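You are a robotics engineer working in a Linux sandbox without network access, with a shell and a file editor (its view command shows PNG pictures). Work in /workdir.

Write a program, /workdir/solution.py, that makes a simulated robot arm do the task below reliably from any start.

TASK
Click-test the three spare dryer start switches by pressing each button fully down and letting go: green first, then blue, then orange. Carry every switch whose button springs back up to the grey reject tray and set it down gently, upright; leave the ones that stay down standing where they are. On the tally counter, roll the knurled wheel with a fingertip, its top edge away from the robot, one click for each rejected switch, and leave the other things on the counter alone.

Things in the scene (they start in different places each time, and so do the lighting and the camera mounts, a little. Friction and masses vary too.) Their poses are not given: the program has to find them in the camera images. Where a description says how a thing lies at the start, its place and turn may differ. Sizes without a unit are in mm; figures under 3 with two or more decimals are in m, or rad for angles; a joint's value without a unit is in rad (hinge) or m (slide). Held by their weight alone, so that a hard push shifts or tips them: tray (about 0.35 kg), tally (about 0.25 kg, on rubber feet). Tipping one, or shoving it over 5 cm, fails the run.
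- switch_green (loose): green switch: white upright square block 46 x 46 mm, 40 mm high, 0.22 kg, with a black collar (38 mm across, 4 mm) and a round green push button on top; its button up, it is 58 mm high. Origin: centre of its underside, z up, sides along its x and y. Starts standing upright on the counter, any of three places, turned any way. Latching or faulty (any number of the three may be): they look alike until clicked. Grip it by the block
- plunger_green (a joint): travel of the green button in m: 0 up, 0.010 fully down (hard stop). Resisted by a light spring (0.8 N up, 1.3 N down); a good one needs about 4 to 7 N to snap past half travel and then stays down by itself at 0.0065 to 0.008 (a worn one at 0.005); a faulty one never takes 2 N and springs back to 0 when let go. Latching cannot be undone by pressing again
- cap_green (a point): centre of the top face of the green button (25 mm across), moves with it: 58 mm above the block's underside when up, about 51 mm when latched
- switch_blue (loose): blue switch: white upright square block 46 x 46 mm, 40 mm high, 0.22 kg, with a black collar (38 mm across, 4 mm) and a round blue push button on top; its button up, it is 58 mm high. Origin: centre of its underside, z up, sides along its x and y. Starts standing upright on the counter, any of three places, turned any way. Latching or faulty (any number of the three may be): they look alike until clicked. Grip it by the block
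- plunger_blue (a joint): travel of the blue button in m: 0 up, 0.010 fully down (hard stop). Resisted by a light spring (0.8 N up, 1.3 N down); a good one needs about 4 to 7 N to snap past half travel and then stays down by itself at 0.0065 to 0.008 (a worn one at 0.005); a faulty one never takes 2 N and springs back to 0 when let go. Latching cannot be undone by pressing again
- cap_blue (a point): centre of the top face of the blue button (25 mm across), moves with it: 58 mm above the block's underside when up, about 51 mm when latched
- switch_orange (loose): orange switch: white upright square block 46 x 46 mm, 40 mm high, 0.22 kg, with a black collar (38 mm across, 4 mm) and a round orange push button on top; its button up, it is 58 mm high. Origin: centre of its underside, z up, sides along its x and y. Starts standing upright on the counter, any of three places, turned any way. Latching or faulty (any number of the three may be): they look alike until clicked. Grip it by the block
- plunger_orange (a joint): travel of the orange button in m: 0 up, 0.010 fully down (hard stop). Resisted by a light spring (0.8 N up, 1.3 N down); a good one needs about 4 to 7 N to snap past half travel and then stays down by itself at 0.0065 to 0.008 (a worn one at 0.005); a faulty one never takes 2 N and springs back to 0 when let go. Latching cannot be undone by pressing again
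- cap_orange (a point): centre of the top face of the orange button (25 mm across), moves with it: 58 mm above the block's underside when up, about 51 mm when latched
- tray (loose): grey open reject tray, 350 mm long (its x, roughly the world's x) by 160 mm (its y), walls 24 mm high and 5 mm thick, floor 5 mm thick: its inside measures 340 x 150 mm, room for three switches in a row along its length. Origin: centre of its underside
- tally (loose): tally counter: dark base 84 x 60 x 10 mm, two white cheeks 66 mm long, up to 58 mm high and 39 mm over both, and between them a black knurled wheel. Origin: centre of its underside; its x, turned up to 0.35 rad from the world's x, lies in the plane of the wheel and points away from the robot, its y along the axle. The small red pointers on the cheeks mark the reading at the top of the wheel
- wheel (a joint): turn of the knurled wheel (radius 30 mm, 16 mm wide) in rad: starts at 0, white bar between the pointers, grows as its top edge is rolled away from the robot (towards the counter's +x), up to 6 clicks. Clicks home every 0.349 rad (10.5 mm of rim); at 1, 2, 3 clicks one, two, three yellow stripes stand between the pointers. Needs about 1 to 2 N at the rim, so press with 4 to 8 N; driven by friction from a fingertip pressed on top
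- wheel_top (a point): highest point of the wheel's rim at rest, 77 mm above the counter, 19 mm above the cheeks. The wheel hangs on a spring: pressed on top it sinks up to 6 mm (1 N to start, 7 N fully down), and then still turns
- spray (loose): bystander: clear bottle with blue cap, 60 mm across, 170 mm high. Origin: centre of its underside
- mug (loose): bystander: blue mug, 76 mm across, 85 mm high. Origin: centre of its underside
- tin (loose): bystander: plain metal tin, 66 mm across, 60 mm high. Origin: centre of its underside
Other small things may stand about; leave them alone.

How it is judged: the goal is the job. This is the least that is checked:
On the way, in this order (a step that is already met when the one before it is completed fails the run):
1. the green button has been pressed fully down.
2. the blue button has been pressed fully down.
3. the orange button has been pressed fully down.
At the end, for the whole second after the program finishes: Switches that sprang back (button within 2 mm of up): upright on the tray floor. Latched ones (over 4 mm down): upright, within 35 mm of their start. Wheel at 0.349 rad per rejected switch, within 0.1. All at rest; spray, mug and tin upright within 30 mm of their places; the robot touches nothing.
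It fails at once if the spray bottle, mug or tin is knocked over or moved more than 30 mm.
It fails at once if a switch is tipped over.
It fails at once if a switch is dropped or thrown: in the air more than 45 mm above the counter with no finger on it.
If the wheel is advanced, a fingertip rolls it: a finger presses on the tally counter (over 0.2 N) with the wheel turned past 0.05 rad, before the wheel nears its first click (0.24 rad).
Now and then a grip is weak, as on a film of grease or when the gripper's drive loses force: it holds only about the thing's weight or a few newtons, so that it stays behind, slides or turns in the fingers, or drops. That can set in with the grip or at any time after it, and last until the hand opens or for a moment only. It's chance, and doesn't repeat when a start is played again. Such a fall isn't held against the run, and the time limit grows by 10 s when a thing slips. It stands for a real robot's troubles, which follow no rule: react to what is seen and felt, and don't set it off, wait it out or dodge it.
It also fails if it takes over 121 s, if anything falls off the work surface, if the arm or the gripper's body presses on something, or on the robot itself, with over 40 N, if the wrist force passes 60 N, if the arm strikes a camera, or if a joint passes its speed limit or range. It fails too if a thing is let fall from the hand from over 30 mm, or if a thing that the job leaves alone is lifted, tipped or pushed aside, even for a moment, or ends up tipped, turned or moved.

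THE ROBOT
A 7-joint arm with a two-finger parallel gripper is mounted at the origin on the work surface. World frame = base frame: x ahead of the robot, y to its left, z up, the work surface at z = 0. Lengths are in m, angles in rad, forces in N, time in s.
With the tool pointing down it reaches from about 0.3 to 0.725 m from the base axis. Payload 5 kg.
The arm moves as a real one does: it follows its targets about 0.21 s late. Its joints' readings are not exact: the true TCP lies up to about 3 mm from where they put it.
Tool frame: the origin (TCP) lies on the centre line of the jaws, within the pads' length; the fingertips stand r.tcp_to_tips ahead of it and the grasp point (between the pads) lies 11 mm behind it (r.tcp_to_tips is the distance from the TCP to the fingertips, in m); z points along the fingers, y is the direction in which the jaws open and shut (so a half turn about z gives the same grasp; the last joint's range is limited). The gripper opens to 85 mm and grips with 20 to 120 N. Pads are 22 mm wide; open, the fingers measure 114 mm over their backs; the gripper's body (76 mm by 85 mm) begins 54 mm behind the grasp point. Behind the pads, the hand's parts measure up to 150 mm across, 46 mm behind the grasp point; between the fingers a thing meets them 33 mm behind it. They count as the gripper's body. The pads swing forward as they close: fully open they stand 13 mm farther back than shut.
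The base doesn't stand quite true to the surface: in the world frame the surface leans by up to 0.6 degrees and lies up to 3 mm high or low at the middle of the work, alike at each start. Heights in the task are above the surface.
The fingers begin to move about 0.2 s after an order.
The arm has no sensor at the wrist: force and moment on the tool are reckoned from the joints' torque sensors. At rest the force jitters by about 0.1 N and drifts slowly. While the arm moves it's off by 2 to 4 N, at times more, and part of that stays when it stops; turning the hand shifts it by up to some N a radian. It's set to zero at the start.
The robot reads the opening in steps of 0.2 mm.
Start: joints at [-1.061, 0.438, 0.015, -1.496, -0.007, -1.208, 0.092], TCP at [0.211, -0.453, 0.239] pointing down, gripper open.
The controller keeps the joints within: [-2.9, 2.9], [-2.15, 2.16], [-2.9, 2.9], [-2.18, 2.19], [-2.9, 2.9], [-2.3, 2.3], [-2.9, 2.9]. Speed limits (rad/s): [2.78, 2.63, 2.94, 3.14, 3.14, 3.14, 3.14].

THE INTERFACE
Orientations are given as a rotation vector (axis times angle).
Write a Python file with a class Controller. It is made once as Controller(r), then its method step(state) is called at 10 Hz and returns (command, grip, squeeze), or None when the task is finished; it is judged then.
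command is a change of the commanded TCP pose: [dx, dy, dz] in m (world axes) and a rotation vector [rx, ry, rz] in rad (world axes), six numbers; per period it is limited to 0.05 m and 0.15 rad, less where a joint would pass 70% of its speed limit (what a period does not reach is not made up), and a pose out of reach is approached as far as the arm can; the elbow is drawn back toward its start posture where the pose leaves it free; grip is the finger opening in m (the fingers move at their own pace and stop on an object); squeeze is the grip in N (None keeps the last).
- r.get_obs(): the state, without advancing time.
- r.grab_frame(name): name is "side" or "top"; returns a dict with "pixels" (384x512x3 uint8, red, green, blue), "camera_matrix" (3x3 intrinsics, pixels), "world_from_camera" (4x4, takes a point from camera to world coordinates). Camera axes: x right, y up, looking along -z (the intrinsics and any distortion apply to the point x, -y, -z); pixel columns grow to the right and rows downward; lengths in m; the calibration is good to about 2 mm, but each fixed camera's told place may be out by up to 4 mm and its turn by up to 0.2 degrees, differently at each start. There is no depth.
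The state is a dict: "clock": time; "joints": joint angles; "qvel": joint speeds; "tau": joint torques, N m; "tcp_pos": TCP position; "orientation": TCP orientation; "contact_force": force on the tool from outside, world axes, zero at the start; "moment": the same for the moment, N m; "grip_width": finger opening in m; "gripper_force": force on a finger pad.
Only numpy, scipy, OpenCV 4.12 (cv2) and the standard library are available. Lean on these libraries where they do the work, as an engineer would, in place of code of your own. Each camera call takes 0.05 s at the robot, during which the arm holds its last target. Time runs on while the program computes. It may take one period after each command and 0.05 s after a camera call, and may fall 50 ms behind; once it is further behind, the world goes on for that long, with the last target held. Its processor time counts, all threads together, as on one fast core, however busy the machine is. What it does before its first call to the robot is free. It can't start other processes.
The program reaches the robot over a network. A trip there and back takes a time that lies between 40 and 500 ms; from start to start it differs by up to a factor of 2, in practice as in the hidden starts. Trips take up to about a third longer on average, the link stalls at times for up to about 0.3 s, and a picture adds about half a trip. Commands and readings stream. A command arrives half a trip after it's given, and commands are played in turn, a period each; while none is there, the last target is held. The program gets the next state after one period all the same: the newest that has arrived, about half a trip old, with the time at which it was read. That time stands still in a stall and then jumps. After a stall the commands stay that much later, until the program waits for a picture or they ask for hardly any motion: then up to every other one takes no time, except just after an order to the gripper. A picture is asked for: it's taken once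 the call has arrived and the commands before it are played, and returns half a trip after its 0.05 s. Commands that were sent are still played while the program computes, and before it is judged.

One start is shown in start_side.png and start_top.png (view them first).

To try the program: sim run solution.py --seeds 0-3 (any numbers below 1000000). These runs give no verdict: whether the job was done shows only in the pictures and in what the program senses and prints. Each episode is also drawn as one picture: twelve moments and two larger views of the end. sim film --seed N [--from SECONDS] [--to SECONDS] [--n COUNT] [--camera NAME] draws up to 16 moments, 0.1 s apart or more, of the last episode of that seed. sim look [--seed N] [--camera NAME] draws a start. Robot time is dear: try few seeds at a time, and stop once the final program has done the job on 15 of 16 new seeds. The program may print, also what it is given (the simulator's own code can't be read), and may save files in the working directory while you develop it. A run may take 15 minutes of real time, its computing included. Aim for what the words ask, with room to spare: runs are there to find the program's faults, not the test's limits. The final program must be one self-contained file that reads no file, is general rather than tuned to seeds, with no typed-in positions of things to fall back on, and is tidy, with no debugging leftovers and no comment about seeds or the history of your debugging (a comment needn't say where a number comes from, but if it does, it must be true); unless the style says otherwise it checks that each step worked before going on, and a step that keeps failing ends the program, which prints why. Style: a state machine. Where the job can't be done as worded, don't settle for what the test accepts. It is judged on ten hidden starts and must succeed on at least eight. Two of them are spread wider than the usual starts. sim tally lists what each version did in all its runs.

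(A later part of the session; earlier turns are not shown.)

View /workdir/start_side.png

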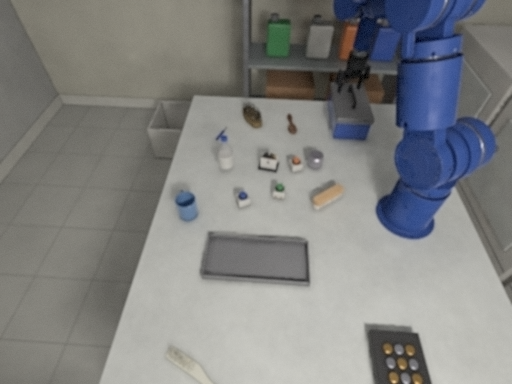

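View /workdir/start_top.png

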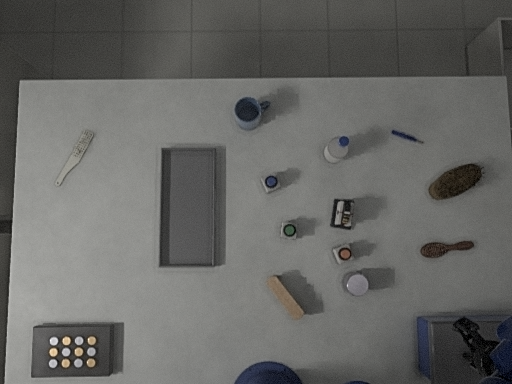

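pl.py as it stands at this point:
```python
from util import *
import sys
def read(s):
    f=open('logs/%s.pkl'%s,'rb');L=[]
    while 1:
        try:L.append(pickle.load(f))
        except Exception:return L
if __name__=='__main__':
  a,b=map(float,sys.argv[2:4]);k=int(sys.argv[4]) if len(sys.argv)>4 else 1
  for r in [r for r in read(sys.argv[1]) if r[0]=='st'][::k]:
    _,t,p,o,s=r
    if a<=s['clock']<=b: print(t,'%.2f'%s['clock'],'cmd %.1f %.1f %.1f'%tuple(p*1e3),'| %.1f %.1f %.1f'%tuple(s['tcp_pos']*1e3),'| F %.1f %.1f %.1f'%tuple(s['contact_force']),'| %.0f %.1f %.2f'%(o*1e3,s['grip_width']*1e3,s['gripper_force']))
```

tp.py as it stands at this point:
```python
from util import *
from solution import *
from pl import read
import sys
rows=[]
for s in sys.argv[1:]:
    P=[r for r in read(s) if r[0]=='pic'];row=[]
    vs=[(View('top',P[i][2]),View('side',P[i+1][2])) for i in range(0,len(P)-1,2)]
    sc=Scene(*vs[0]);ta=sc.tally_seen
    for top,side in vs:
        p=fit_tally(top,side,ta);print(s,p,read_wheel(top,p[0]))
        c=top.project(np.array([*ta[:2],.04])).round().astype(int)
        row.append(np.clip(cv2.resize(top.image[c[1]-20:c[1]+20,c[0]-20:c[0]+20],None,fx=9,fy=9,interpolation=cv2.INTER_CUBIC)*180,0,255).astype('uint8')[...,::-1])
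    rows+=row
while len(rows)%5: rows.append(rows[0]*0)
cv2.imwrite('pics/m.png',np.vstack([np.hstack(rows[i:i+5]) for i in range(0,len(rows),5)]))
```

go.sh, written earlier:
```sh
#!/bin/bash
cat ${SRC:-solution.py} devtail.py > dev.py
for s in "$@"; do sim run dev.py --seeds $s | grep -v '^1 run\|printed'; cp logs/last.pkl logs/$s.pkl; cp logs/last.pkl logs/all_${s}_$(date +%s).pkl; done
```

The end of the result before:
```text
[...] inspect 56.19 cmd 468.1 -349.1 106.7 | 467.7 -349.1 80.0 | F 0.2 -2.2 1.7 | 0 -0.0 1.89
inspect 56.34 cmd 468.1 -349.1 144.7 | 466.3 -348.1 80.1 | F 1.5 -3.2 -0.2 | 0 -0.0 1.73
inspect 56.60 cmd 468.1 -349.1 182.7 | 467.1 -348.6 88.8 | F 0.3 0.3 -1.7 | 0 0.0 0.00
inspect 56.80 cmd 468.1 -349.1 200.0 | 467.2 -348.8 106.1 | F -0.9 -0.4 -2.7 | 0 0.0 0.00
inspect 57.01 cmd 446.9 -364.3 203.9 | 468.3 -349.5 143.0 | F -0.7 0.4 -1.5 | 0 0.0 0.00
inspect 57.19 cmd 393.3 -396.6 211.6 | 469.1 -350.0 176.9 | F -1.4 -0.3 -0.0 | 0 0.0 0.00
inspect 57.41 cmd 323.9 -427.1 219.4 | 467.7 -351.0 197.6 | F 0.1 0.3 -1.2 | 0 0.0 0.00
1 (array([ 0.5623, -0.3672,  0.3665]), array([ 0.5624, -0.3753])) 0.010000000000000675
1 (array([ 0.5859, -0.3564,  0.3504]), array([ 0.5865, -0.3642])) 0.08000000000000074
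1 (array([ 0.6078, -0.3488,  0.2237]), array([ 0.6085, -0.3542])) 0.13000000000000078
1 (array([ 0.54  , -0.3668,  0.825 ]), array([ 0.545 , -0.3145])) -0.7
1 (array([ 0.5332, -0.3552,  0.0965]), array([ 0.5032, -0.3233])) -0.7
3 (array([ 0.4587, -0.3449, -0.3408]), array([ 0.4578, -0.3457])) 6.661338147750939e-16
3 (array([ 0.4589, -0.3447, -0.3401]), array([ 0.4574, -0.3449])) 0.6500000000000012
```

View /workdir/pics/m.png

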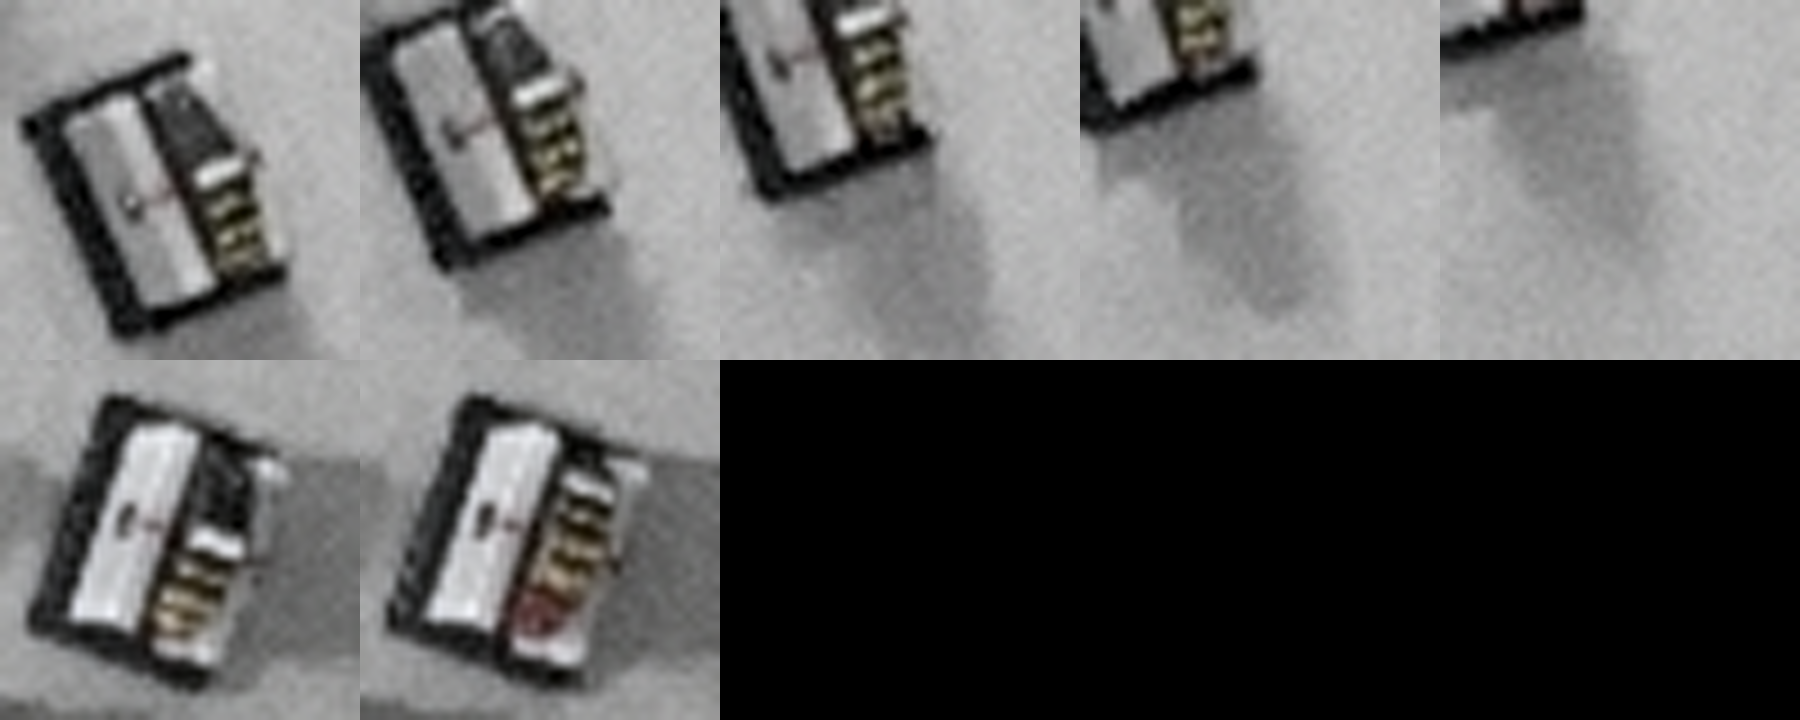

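```bash
cd /workdir; cat > pj.py <<'E'
from pl import *
a,b=map(float,sys.argv[2:4]);k=int(sys.argv[4]);q0=None
for r in [r for r in read(sys.argv[1]) if r[0]=='st'][::k]:
    _,t,p,o,s=r
    if a<=s['clock']<=b:
        if q0 is None:q0=s['joints'];print(q0)
        print('%.2f'%s['clock'],'%.1f %.1f'%(p[2]*1e3,s['tcp_pos'][2]*1e3),((s['joints']-q0)*1e3).round(1),s['tau'].round(1))
E
python3 pj.py 2 12.4 17 2; python3 pj.py 3 52.6 56.5 2; python3 pj.py 2 6.5 9 2
```

```text
[-0.0817  1.0495  0.2238 -0.8761 -0.2066 -1.233   1.2036]
12.41 55.2 60.8 [0. 0. 0. 0. 0. 0. 0.] [-17.3 -45.7  12.    5.3  -5.2   4.6   1. ]
12.62 55.2 58.7 [-0.3  2.2  0.3 -2.1 -0.9  4.1  0.6] [-17.2 -45.6  12.1   5.6  -5.2   4.8   0.9]
12.82 55.2 56.5 [-0.5  4.5  0.6 -3.8 -1.7  7.8  1.1] [-17.3 -48.1  12.3   5.7  -5.2   4.8   0.9]
13.03 56.5 55.9 [-0.7  5.1  1.1 -4.5 -2.3  8.9  1.4] [-17.5 -47.4  12.3   5.   -5.2   5.1   0.9]
13.22 62.6 55.8 [-1.   5.1  1.6 -4.8 -2.8  9.1  1.7] [-17.4 -47.8  12.5   4.7  -5.1   5.2   0.9]
13.44 64.0 55.8 [-1.2  5.1  2.2 -4.9 -3.4  9.2  1.9] [-17.4 -50.6  12.7   4.5  -5.1   5.1   1. ]
13.56 64.0 55.7 [-1.4  5.1  2.5 -4.9 -3.6  9.1  2. ] [-17.4 -63.8  13.1   6.8  -5.    3.4   0.9]
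13.81 64.0 55.7 [-2.1  5.1  4.  -4.8 -4.5  8.6  2. ] [ -16.  -111.1   13.7   17.6   -4.3   -4.9    0.9]
14.00 64.0 55.7 [-2.4  5.1  5.2 -4.8 -4.8  5.9  2. ] [ -16.9 -122.4   12.6   20.8   -4.5   -6.1    0.8]
14.23 64.0 55.7 [-2.6  5.   5.7 -4.8 -4.8  5.   2. ] [ -17.  -124.8   12.9   20.7   -5.    -6.3    0.9]
14.40 64.0 55.6 [-2.7  5.1  6.1 -4.8 -5.3  4.8  2. ] [ -17.3 -125.3   12.4   20.3   -4.6   -6.1    1. ]
14.64 64.0 55.6 [-2.8  5.1  6.6 -4.8 -6.   4.7  2. ] [ -18.4 -126.2   12.8   19.8   -4.3   -6.     1. ]
14.83 64.0 55.6 [-2.8  5.1  6.8 -4.8 -6.4  4.6  2. ] [ -18.9 -126.9   13.    19.5   -4.2   -5.9    1.1]
15.03 64.0 55.6 [-2.8  5.1  7.1 -4.8 -6.8  4.5  2.8] [ -19.7 -127.3   13.2   19.1   -4.2   -5.8    0.8]
15.23 64.0 55.6 [-2.8  5.1  7.3 -4.8 -7.1  4.4  2.8] [ -20.4 -127.7   13.4   18.8   -4.1   -5.6    0.9]
15.44 64.0 55.7 [-2.7  5.1  7.5 -4.8 -7.5  4.3  2.8] [ -21.1 -128.    13.5   18.4   -4.    -5.6    0.9]
15.62 64.0 55.6 [-3.1  5.1  7.9 -4.9 -7.5  4.3  2.8] [ -17.8 -128.4   12.5   18.2   -4.1   -5.5    0.9]
15.82 64.0 55.6 [-3.5  5.1  8.4 -4.8 -7.5  4.3  2.8] [ -18.1 -128.8   12.3   17.9   -4.4   -5.5    1. ]
16.02 64.0 55.6 [-3.6  5.1  8.5 -4.8 -7.6  4.3  2.8] [ -18.  -128.9   12.5   17.6   -4.6   -5.4    1. ]
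16.22 64.0 55.8 [-3.7  4.7  8.7 -4.9 -7.5  4.2  2.8] [ -17.4 -122.4   12.7   17.    -4.6   -5.5    1.1]
16.43 67.7 57.8 [-3.8  1.8  9.3 -4.9 -7.5 -1.   3.6] [ -17.9 -135.    11.2   25.1   -4.6   -5.5    0.8]
16.64 87.3 62.4 [-3.8 -4.8  9.4 -4.9 -7.5 -4.8  3.6] [ -17.6 -122.8   11.8   34.    -4.4   -4.7    0.8]
16.76 100.0 63.6 [-3.8 -5.6  9.4 -2.8 -7.5 -5.5  3.6] [ -16.8 -126.9   12.5   30.8   -4.2   -4.8    0.9]
[-0.5672  0.7597 -0.0157 -1.445   0.0137 -0.9357 -0.2453]
52.61 80.5 83.9 [0. 0. 0. 0. 0. 0. 0.] [ -17.6 -111.1   10.8    5.4   -5.3    5.6    0.8]
52.78 79.8 83.2 [-2.6 -0.2  4.4 -2.2 -3.8  2.   2.7] [ -17.1 -110.    11.2    4.3   -5.     5.2    0.8]
53.01 79.6 82.2 [-5.7 -0.4  9.6 -5.  -8.2  4.7  6. ] [ -17.1 -108.5   11.4    4.    -5.     5.2    0.8]
53.19 79.6 81.4 [ -8.1  -0.4  13.5  -7.1 -11.6   7.1   8.5] [ -17.4 -106.7   11.1    4.2   -5.1    5.3    0.8]
53.39 79.6 80.6 [-10.5  -0.4  17.5  -9.1 -15.    9.1  11.1] [ -18.4 -106.8   10.5    4.2   -5.4    5.4    0.9]
53.61 79.6 79.9 [-12.9  -0.4  21.4 -10.9 -18.5  10.3  13.6] [ -17.6 -114.2   11.1    3.8   -5.1    5.2    0.8]
53.74 79.6 79.8 [-14.3  -0.8  23.7 -11.8 -20.4  10.6  15.1] [ -17.6 -112.5   11.1    3.4   -5.1    5.1    0.8]
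54.02 79.6 80.3 [-16.9  -3.1  28.1 -13.6 -24.2  10.6  17.9] [ -17.5 -107.9   11.4    4.1   -5.1    5.6    0.8]
54.21 79.6 80.1 [-18.7  -3.2  31.2 -13.9 -26.8  10.6  20. ] [ -17.4 -103.3   11.8    7.2   -5.     4.9    0.8]
54.41 79.6 79.9 [-20.4  -3.2  35.1 -13.9 -30.4  10.6  23.2] [-16.9 -78.   12.5  29.4  -4.7   1.1   0.8]
54.58 79.6 82.0 [-21.8  -3.1  39.3  -5.5 -33.6  10.3  26.8] [-17.7 -32.2  11.6  30.2  -5.2  -5.3   0.8]
54.79 79.6 82.5 [-23.5   2.7  44.9   9.3 -38.6  -0.8  31.6] [-17.4 -26.5  11.9  30.1  -5.   -4.3   0.8]
54.99 79.6 80.3 [-25.1  12.5  50.3  22.8 -43.4  -9.1  36.4] [-17.  -34.9  11.9  28.9  -4.8  -4.8   0.8]
55.12 79.6 80.3 [-26.2  16.4  53.8  31.2 -46.5 -14.4  39.5] [-17.3 -31.5  11.7  28.5  -4.8  -5.    0.8]
55.33 79.6 80.2 [-27.7  21.5  58.9  42.2 -50.8 -21.3  43.8] [-16.3 -31.8  12.8  28.6  -4.5  -4.6   0.8]
55.62 80.6 80.1 [-29.5  25.5  64.2  51.1 -55.2 -26.1  48. ] [-16.7 -33.5  12.2  27.8  -4.7  -4.8   0.8]
55.80 85.9 80.2 [-30.5  25.7  66.5  52.2 -57.  -26.1  49.5] [-16.8 -33.7  12.2  27.4  -4.6  -6.2   0.8]
55.99 89.4 80.1 [-31.5  25.7  68.1  52.2 -58.6 -27.4  50.6] [-17.2 -38.6  11.8  25.5  -4.8  -5.3   0.8]
56.19 106.7 80.0 [-32.6  25.6  70.   52.2 -60.  -30.1  51.6] [-17.4 -73.2  11.8  26.9  -4.8  -5.6   0.8]
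56.34 144.7 80.1 [-33.5  25.5  71.5  52.8 -60.8 -36.5  52.2] [ -17.3 -127.3   11.4   29.2   -4.8   -6.     0.8]
[-0.0207  0.665   0.001  -1.7342 -0.0026 -0.7418  1.1369]
6.63 54.2 59.7 [0. 0. 0. 0. 0. 0. 0.] [ 18.4 -22.7 -21.   26.4   3.6   5.1  -0.8]
6.83 54.2 58.1 [ 1.5  3.5 -2.1 -0.1  1.9  3.6 -1.6] [ 18.3 -20.8 -21.   25.    3.7   5.2  -0.8]
7.01 54.2 56.2 [ 2.6  7.6 -3.8 -0.   3.5  7.7 -2.9] [ 18.5 -24.3 -20.8  23.7   3.7   5.4  -0.8]
7.19 54.2 55.0 [ 3.7 10.3 -5.4 -0.   5.1 10.3 -4.2] [ 18.3 -25.6 -21.1  23.7   3.6   5.4  -0.8]
7.42 58.6 54.8 [ 5.1 10.8 -7.4  0.   6.9 11.2 -5.8] [ 17.9 -21.2 -21.2  25.7   3.6   4.9  -0.9]
7.64 63.0 54.8 [ 6.3 11.5 -9.2  0.7  8.6 11.4 -7.2] [ 18.1 -22.  -20.7  26.    3.5   4.4  -0.9]
7.83 63.0 54.7 [  7.2  11.9 -10.6   1.2   9.9  11.3  -8.3] [ 18.  -24.7 -20.8  26.3   3.5   3.8  -0.8]
8.02 63.0 55.2 [  8.1  11.9 -12.    2.8  11.1  11.4  -9.3] [ 18.8 -75.5 -20.8  26.6   3.8  -4.5  -0.7]
8.22 63.0 58.1 [  9.2   8.  -13.4   6.7  12.3  -2.  -10.3] [  19.  -110.1  -21.6   25.2    3.7   -5.3   -0.8]
8.43 74.0 62.7 [ 10.4  -0.7 -15.2   7.7  13.6  -8.3 -11.4] [ 17.9 -92.2 -20.9  25.7   3.7  -5.   -0.7]
8.57 85.0 63.2 [ 10.9  -1.5 -15.9   8.3  14.2  -9.6 -12.1] [ 18.7 -97.9 -21.   25.7   3.9  -5.1  -0.7]
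8.81 85.0 64.2 [ 11.6  -2.7 -16.9   9.8  15.3 -13.9 -12.9] [  19.3 -120.9  -21.2   26.3    4.    -5.9   -0.6]
```

```bash
cd /workdir; cp solution.py exp2.py; cat >> exp2.py <<'E'
_C=Controller
class Controller(_C):
    def survey(self):
        yield from _C.survey(self)
        self.levels[(0.5,0)]=-0.001
        return self.roll
    def roll(self):
        arm=self.arm;arm.opening=0
        for depth,L,off in PLAN:
            tally=self.scene.tally;f=turn(tally[2])[:,0];start=tally[:2]+f*(off-L/2)
            yield from arm.travel(self.scene.obstacles(),start-f*.012,.095,tally[2])
            yield from arm.follow([at_height(start,.087)],speed=.03)
            if self.wheel_z is None:
                yield from arm.arrive(above=.005)
                self.wheel_z=yield from arm.feel_down(lambda:arm.pad_force>PAD_TOUCH,.075,.005,.004)
            yield from arm.to_height(self.wheel_z-depth,speed=.02)
            yield from arm.wait(.2)
            yield from arm.follow([arm.target+at_height(f*L,0)],speed=.02)
            yield from arm.wait(.3)
            yield from arm.to_height(.1,speed=.05)
            yield from self.inspect();print(depth,L,off,self.wheel,self.scene.tally,self.wheel_z)
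PLAN=[(.0055,.0105,0),(.0055,.008,0),(.0055,.013,0),(.0055,-.021,0),(.004,.0105,0.004),(.0063,-.021,0),(.0055,.021,0)]
E
SRC=exp2.py ./go.sh 1; python3 pl.py 1 0 100 2 | awk '$NF>0'; python3 tp.py 1 >/dev/null
```

View /workdir/pics/m.png

```text
seed 1: ran (67.54 s, 0.9 s of it while the program computed)
  peaks (forces smoothed over 0.04 s; joint_speed as a share of its limit): {'wrist_N': 36.84, 'joint_speed': 0.21}
     10.2 s  seen: tally at 0.83 clicks, in the tray: none
    0.0055 0.0105 0 0.29000000000000026 [ 0.56306425 -0.36717205  0.35917679] 0.0843718411122523
     18.9 s  seen: tally at 1.52 clicks, in the tray: none
    0.0055 0.008 0 0.5300000000000005 [ 0.56355333 -0.36637159  0.35737866] 0.0843718411122523
     27.9 s  seen: tally at 2.84 clicks, in the tray: none
    0.0055 0.013 0 0.9900000000000009 [ 0.56274832 -0.36500959  0.36253255] 0.0843718411122523
     37.5 s  seen: tally at 1.03 clicks, in the tray: none
    0.0055 -0.021 0 0.3600000000000003 [ 0.56280374 -0.36661833  0.36269024] 0.0843718411122523
     46.0 s  seen: tally at 1.92 clicks, in the tray: none
    0.004 0.0105 0.004 0.6700000000000006 [ 0.56420035 -0.36797267  0.36307629] 0.0843718411122523
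     55.7 s  seen: tally at 0.11 clicks, in the tray: none
     55.7 s  done
    0.0063 -0.021 0 0.040000000000000036 [ 0.56407184 -0.3671341   0.35731929] 0.0843718411122523
     65.4 s  seen: tally at 1.86 clicks, in the tray: none
    0.0055 0.021 0 0.6500000000000006 [ 0.56612043 -0.36479424  0.35087199] 0.0843718411122523
seed 1 drawn, picture: /workdir/pics/film_28_1.png
roll 5.62 cmd 557.6 -370.7 78.9 | 557.6 -371.0 83.7 | F -0.3 5.6 2.0 | 0 -0.0 0.52
roll 5.83 cmd 557.6 -370.7 78.9 | 557.7 -371.0 82.7 | F 0.2 5.5 2.8 | 0 -0.0 1.00
roll 6.02 cmd 559.1 -370.1 78.9 | 557.8 -371.0 81.2 | F -0.8 6.4 3.5 | 0 -0.0 1.73
roll 6.24 cmd 562.5 -368.8 78.9 | 557.7 -371.0 79.6 | F -0.8 6.7 5.0 | 0 -0.0 2.45
roll 6.41 cmd 565.9 -367.5 78.9 | 558.3 -371.0 79.6 | F -1.9 7.9 5.3 | 0 -0.0 2.46
roll 6.62 cmd 567.4 -366.9 78.9 | 561.8 -370.8 79.5 | F -0.6 6.5 4.9 | 0 -0.0 2.47
roll 6.83 cmd 567.4 -366.9 78.9 | 565.5 -369.9 79.6 | F 1.8 4.1 4.8 | 0 0.0 2.42
roll 7.03 cmd 567.4 -366.9 80.0 | 567.7 -368.2 79.5 | F 3.5 2.4 5.1 | 0 0.0 2.60
roll 7.22 cmd 567.4 -366.9 87.2 | 568.4 -367.9 79.5 | F 2.0 1.7 5.2 | 0 0.0 2.58
roll 7.43 cmd 567.4 -366.9 95.8 | 568.4 -367.8 79.8 | F 1.4 2.0 4.8 | 0 0.0 2.43
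roll 7.63 cmd 567.4 -366.9 100.0 | 567.1 -366.8 81.1 | F 3.7 2.7 3.7 | 0 0.0 2.01
roll 14.70 cmd 559.7 -368.4 78.9 | 559.0 -368.6 81.4 | F 0.8 7.3 3.5 | 0 -0.0 1.65
roll 14.84 cmd 562.3 -367.5 78.9 | 559.1 -368.6 80.0 | F 0.9 7.9 4.7 | 0 -0.0 2.30
roll 15.10 cmd 565.3 -366.3 78.9 | 559.5 -368.8 79.7 | F -0.6 7.1 5.4 | 0 -0.0 2.45
roll 15.28 cmd 566.8 -365.8 78.9 | 561.4 -368.8 79.6 | F -0.2 7.7 3.8 | 0 -0.0 2.43
roll 15.49 cmd 566.8 -365.8 78.9 | 565.8 -368.6 79.4 | F -1.2 5.1 5.0 | 0 -0.0 2.51
roll 15.69 cmd 566.8 -365.8 80.0 | 567.5 -367.5 79.6 | F 1.0 2.7 4.3 | 0 0.0 2.42
roll 15.88 cmd 566.8 -365.8 87.2 | 567.5 -366.8 79.5 | F -0.2 2.7 4.2 | 0 0.0 2.54
roll 16.10 cmd 566.8 -365.8 95.8 | 567.3 -366.5 79.8 | F 0.5 1.8 5.1 | 0 0.0 2.42
roll 16.24 cmd 566.8 -365.8 100.0 | 566.7 -365.8 80.6 | F 1.5 2.9 4.7 | 0 0.0 2.16
roll 23.32 cmd 557.8 -368.5 78.9 | 557.1 -368.9 82.2 | F 0.1 5.5 2.3 | 0 -0.0 1.21
roll 23.57 cmd 560.1 -367.7 78.9 | 557.2 -368.8 79.8 | F 0.5 7.3 4.6 | 0 -0.0 2.34
roll 23.77 cmd 563.6 -366.4 78.9 | 557.6 -369.0 79.7 | F 0.0 7.5 4.6 | 0 -0.0 2.35
roll 23.95 cmd 567.0 -365.1 78.9 | 559.1 -368.8 79.6 | F 1.0 8.1 4.1 | 0 -0.0 2.43
roll 24.13 cmd 569.3 -364.2 78.9 | 562.9 -368.4 79.5 | F -1.0 7.5 4.7 | 0 -0.0 2.50
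roll 24.35 cmd 569.6 -364.1 78.9 | 565.9 -367.4 79.6 | F 0.3 3.5 4.9 | 0 0.0 2.42
roll 24.57 cmd 569.6 -364.1 78.9 | 568.5 -365.7 79.5 | F 2.7 3.7 4.8 | 0 0.0 2.47
roll 24.76 cmd 569.6 -364.1 83.1 | 570.1 -364.6 79.4 | F 2.2 3.5 5.5 | 0 0.0 2.53
roll 24.94 cmd 569.6 -364.1 91.7 | 569.9 -364.7 79.5 | F 3.3 3.0 5.2 | 0 0.0 2.49
roll 25.18 cmd 569.6 -364.1 98.8 | 569.5 -364.2 80.2 | F 4.2 3.4 5.8 | 0 0.0 2.23
roll 25.37 cmd 569.6 -364.1 104.3 | 568.1 -363.2 81.9 | F 2.9 4.6 0.3 | 0 0.0 1.19
roll 32.33 cmd 572.6 -361.3 78.9 | 571.7 -361.3 82.5 | F 0.9 6.9 2.5 | 0 -0.0 1.08
roll 32.52 cmd 571.7 -361.6 78.9 | 572.2 -361.2 80.2 | F -0.9 7.8 5.1 | 0 -0.0 2.16
roll 32.71 cmd 569.5 -362.4 78.9 | 572.4 -361.3 79.6 | F -1.0 7.7 6.0 | 0 -0.0 2.44
roll 32.92 cmd 566.4 -363.6 78.9 | 572.6 -361.8 79.7 | F -0.0 8.0 5.0 | 0 -0.0 2.39
roll 33.12 cmd 562.7 -365.0 78.9 | 572.2 -363.0 79.7 | F -0.2 7.3 4.1 | 0 -0.0 2.35
roll 33.33 cmd 559.1 -366.4 78.9 | 570.0 -363.9 77.9 | F 2.4 3.0 10.6 | 0 0.0 5.09
roll 33.52 cmd 556.0 -367.6 78.9 | 567.0 -365.1 77.1 | F -0.4 5.1 29.0 | 0 0.0 14.49
roll 33.72 cmd 553.8 -368.4 78.9 | 564.9 -365.4 77.3 | F 3.8 0.6 23.3 | 0 0.0 11.82
roll 33.92 cmd 552.9 -368.7 78.9 | 561.8 -366.6 77.4 | F 3.3 0.2 23.4 | 0 0.0 11.61
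roll 34.12 cmd 552.9 -368.7 78.9 | 558.7 -367.7 77.3 | F 3.5 -0.2 22.1 | 0 0.0 11.19
roll 34.33 cmd 552.9 -368.7 80.0 | 556.6 -368.5 77.1 | F 0.6 -1.9 21.9 | 0 0.0 10.52
roll 34.52 cmd 552.9 -368.7 87.2 | 555.9 -368.8 77.1 | F 0.6 -0.9 21.2 | 0 0.0 10.32
roll 34.73 cmd 552.9 -368.7 95.8 | 555.3 -369.1 77.1 | F 0.1 -0.1 19.4 | 0 0.0 9.54
roll 34.92 cmd 552.9 -368.7 100.0 | 555.9 -368.7 78.6 | F 1.7 2.2 5.4 | 0 0.0 2.79
roll 42.01 cmd 564.7 -365.9 80.4 | 561.1 -367.2 82.6 | F 1.6 7.7 2.6 | 0 -0.0 1.10
roll 42.21 cmd 568.3 -364.5 80.4 | 561.4 -367.2 81.1 | F 0.2 6.6 4.0 | 0 -0.0 1.73
roll 42.38 cmd 571.0 -363.5 80.4 | 562.1 -367.2 81.2 | F 0.2 7.8 4.0 | 0 -0.0 1.72
roll 42.60 cmd 571.5 -363.3 80.4 | 565.3 -367.2 81.1 | F -0.8 7.3 3.6 | 0 -0.0 1.75
roll 42.82 cmd 571.5 -363.3 80.4 | 569.7 -366.0 81.0 | F 1.1 2.0 2.3 | 0 0.0 1.71
roll 42.98 cmd 571.5 -363.3 85.5 | 570.9 -365.1 81.0 | F 1.3 3.5 3.2 | 0 0.0 1.78
roll 43.20 cmd 571.5 -363.3 94.9 | 571.7 -364.0 80.9 | F 1.1 3.6 4.0 | 0 0.0 1.93
roll 43.42 cmd 571.5 -363.3 100.0 | 571.5 -363.8 81.2 | F 2.0 3.6 3.4 | 0 0.0 1.80
roll 43.59 cmd 571.5 -363.3 115.6 | 570.8 -363.2 82.4 | F 2.6 3.9 1.7 | 0 0.0 1.36
roll 50.60 cmd 573.8 -364.3 78.1 | 573.4 -364.3 81.1 | F 1.3 5.0 5.6 | 0 -0.0 1.78
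roll 50.79 cmd 572.2 -364.9 78.1 | 573.8 -364.2 79.1 | F 1.5 6.7 6.7 | 0 -0.0 2.66
roll 50.98 cmd 569.5 -366.0 78.1 | 573.5 -364.2 78.5 | F 1.8 6.9 7.0 | 0 -0.0 2.94
roll 51.19 cmd 566.0 -367.3 78.1 | 573.0 -364.5 78.5 | F 1.1 8.1 6.1 | 0 -0.0 2.98
roll 51.40 cmd 562.4 -368.7 78.1 | 572.7 -365.9 78.4 | F -0.1 8.3 6.3 | 0 -0.0 2.98
roll 51.58 cmd 558.9 -370.0 78.1 | 571.6 -366.9 77.5 | F 1.2 8.0 19.9 | 0 -0.0 10.07
roll 51.80 cmd 556.2 -371.0 78.1 | 568.6 -367.9 77.0 | F 1.5 7.6 33.9 | 0 -0.0 16.59
roll 51.99 cmd 554.6 -371.6 78.1 | 566.2 -368.4 77.1 | F 2.2 4.0 30.0 | 0 0.0 15.18
roll 52.19 cmd 554.4 -371.7 78.1 | 563.2 -369.6 77.1 | F 2.2 3.8 30.4 | 0 0.0 15.15
roll 52.37 cmd 554.4 -371.7 78.1 | 561.0 -370.4 77.1 | F 2.9 3.5 29.3 | 0 0.0 14.64
roll 52.58 cmd 554.4 -371.7 82.4 | 559.3 -371.0 77.0 | F 1.0 2.4 29.2 | 0 0.0 14.21
roll 52.62 cmd 554.4 -371.7 91.4 | 559.0 -371.2 76.9 | F 0.7 3.3 29.3 | 0 -0.0 14.27
roll 52.99 cmd 554.4 -371.7 98.8 | 557.9 -371.8 76.9 | F -2.3 4.7 25.9 | 0 -0.0 12.91
roll 53.19 cmd 554.4 -371.7 104.3 | 558.6 -371.4 78.4 | F 1.0 4.6 5.0 | 0 0.0 2.86
roll 53.38 cmd 554.4 -371.7 131.6 | 555.4 -369.4 83.9 | F 0.3 5.3 -1.0 | 0 0.0 0.02
roll 60.24 cmd 554.2 -370.8 78.9 | 553.9 -371.1 82.9 | F -0.7 4.8 1.3 | 0 0.0 0.69
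roll 60.45 cmd 555.1 -370.5 78.9 | 554.0 -371.2 80.3 | F -0.9 4.3 4.0 | 0 -0.0 1.90
roll 60.65 cmd 557.3 -369.7 78.9 | 554.2 -371.2 79.7 | F -0.6 5.3 3.8 | 0 -0.0 2.17
roll 60.79 cmd 560.5 -368.5 78.9 | 554.5 -371.1 79.6 | F -1.6 5.7 3.2 | 0 -0.0 2.23
roll 61.05 cmd 564.1 -367.1 78.9 | 557.1 -371.1 79.5 | F -1.5 5.5 5.0 | 0 -0.0 2.35
roll 61.25 cmd 567.7 -365.8 78.9 | 561.0 -370.4 79.5 | F 1.2 4.9 3.8 | 0 -0.0 2.42
roll 61.45 cmd 570.8 -364.6 78.9 | 563.5 -368.9 79.7 | F 1.3 1.9 4.5 | 0 0.0 2.43
roll 61.64 cmd 573.1 -363.8 78.9 | 566.1 -367.4 79.4 | F 1.7 3.6 6.1 | 0 0.0 2.62
roll 61.83 cmd 573.9 -363.5 78.9 | 568.5 -366.4 79.5 | F 0.6 2.9 5.8 | 0 0.0 2.47
roll 62.04 cmd 573.9 -363.5 78.9 | 571.4 -364.9 79.3 | F 1.7 3.9 4.9 | 0 0.0 2.56
roll 62.23 cmd 573.9 -363.5 80.0 | 573.5 -364.0 79.3 | F 2.8 4.7 5.5 | 0 0.0 2.57
roll 62.44 cmd 573.9 -363.5 87.2 | 574.7 -363.4 79.3 | F 2.3 3.1 4.4 | 0 0.0 2.57
roll 62.63 cmd 573.9 -363.5 95.8 | 574.7 -363.6 79.4 | F 2.0 5.2 4.3 | 0 0.0 2.48
roll 62.83 cmd 573.9 -363.5 100.0 | 573.7 -363.5 80.4 | F 4.4 1.9 3.1 | 0 0.0 2.04
roll 63.02 cmd 573.9 -363.5 115.6 | 572.1 -362.6 83.1 | F 3.4 4.3 0.0 | 0 0.0 0.48
```

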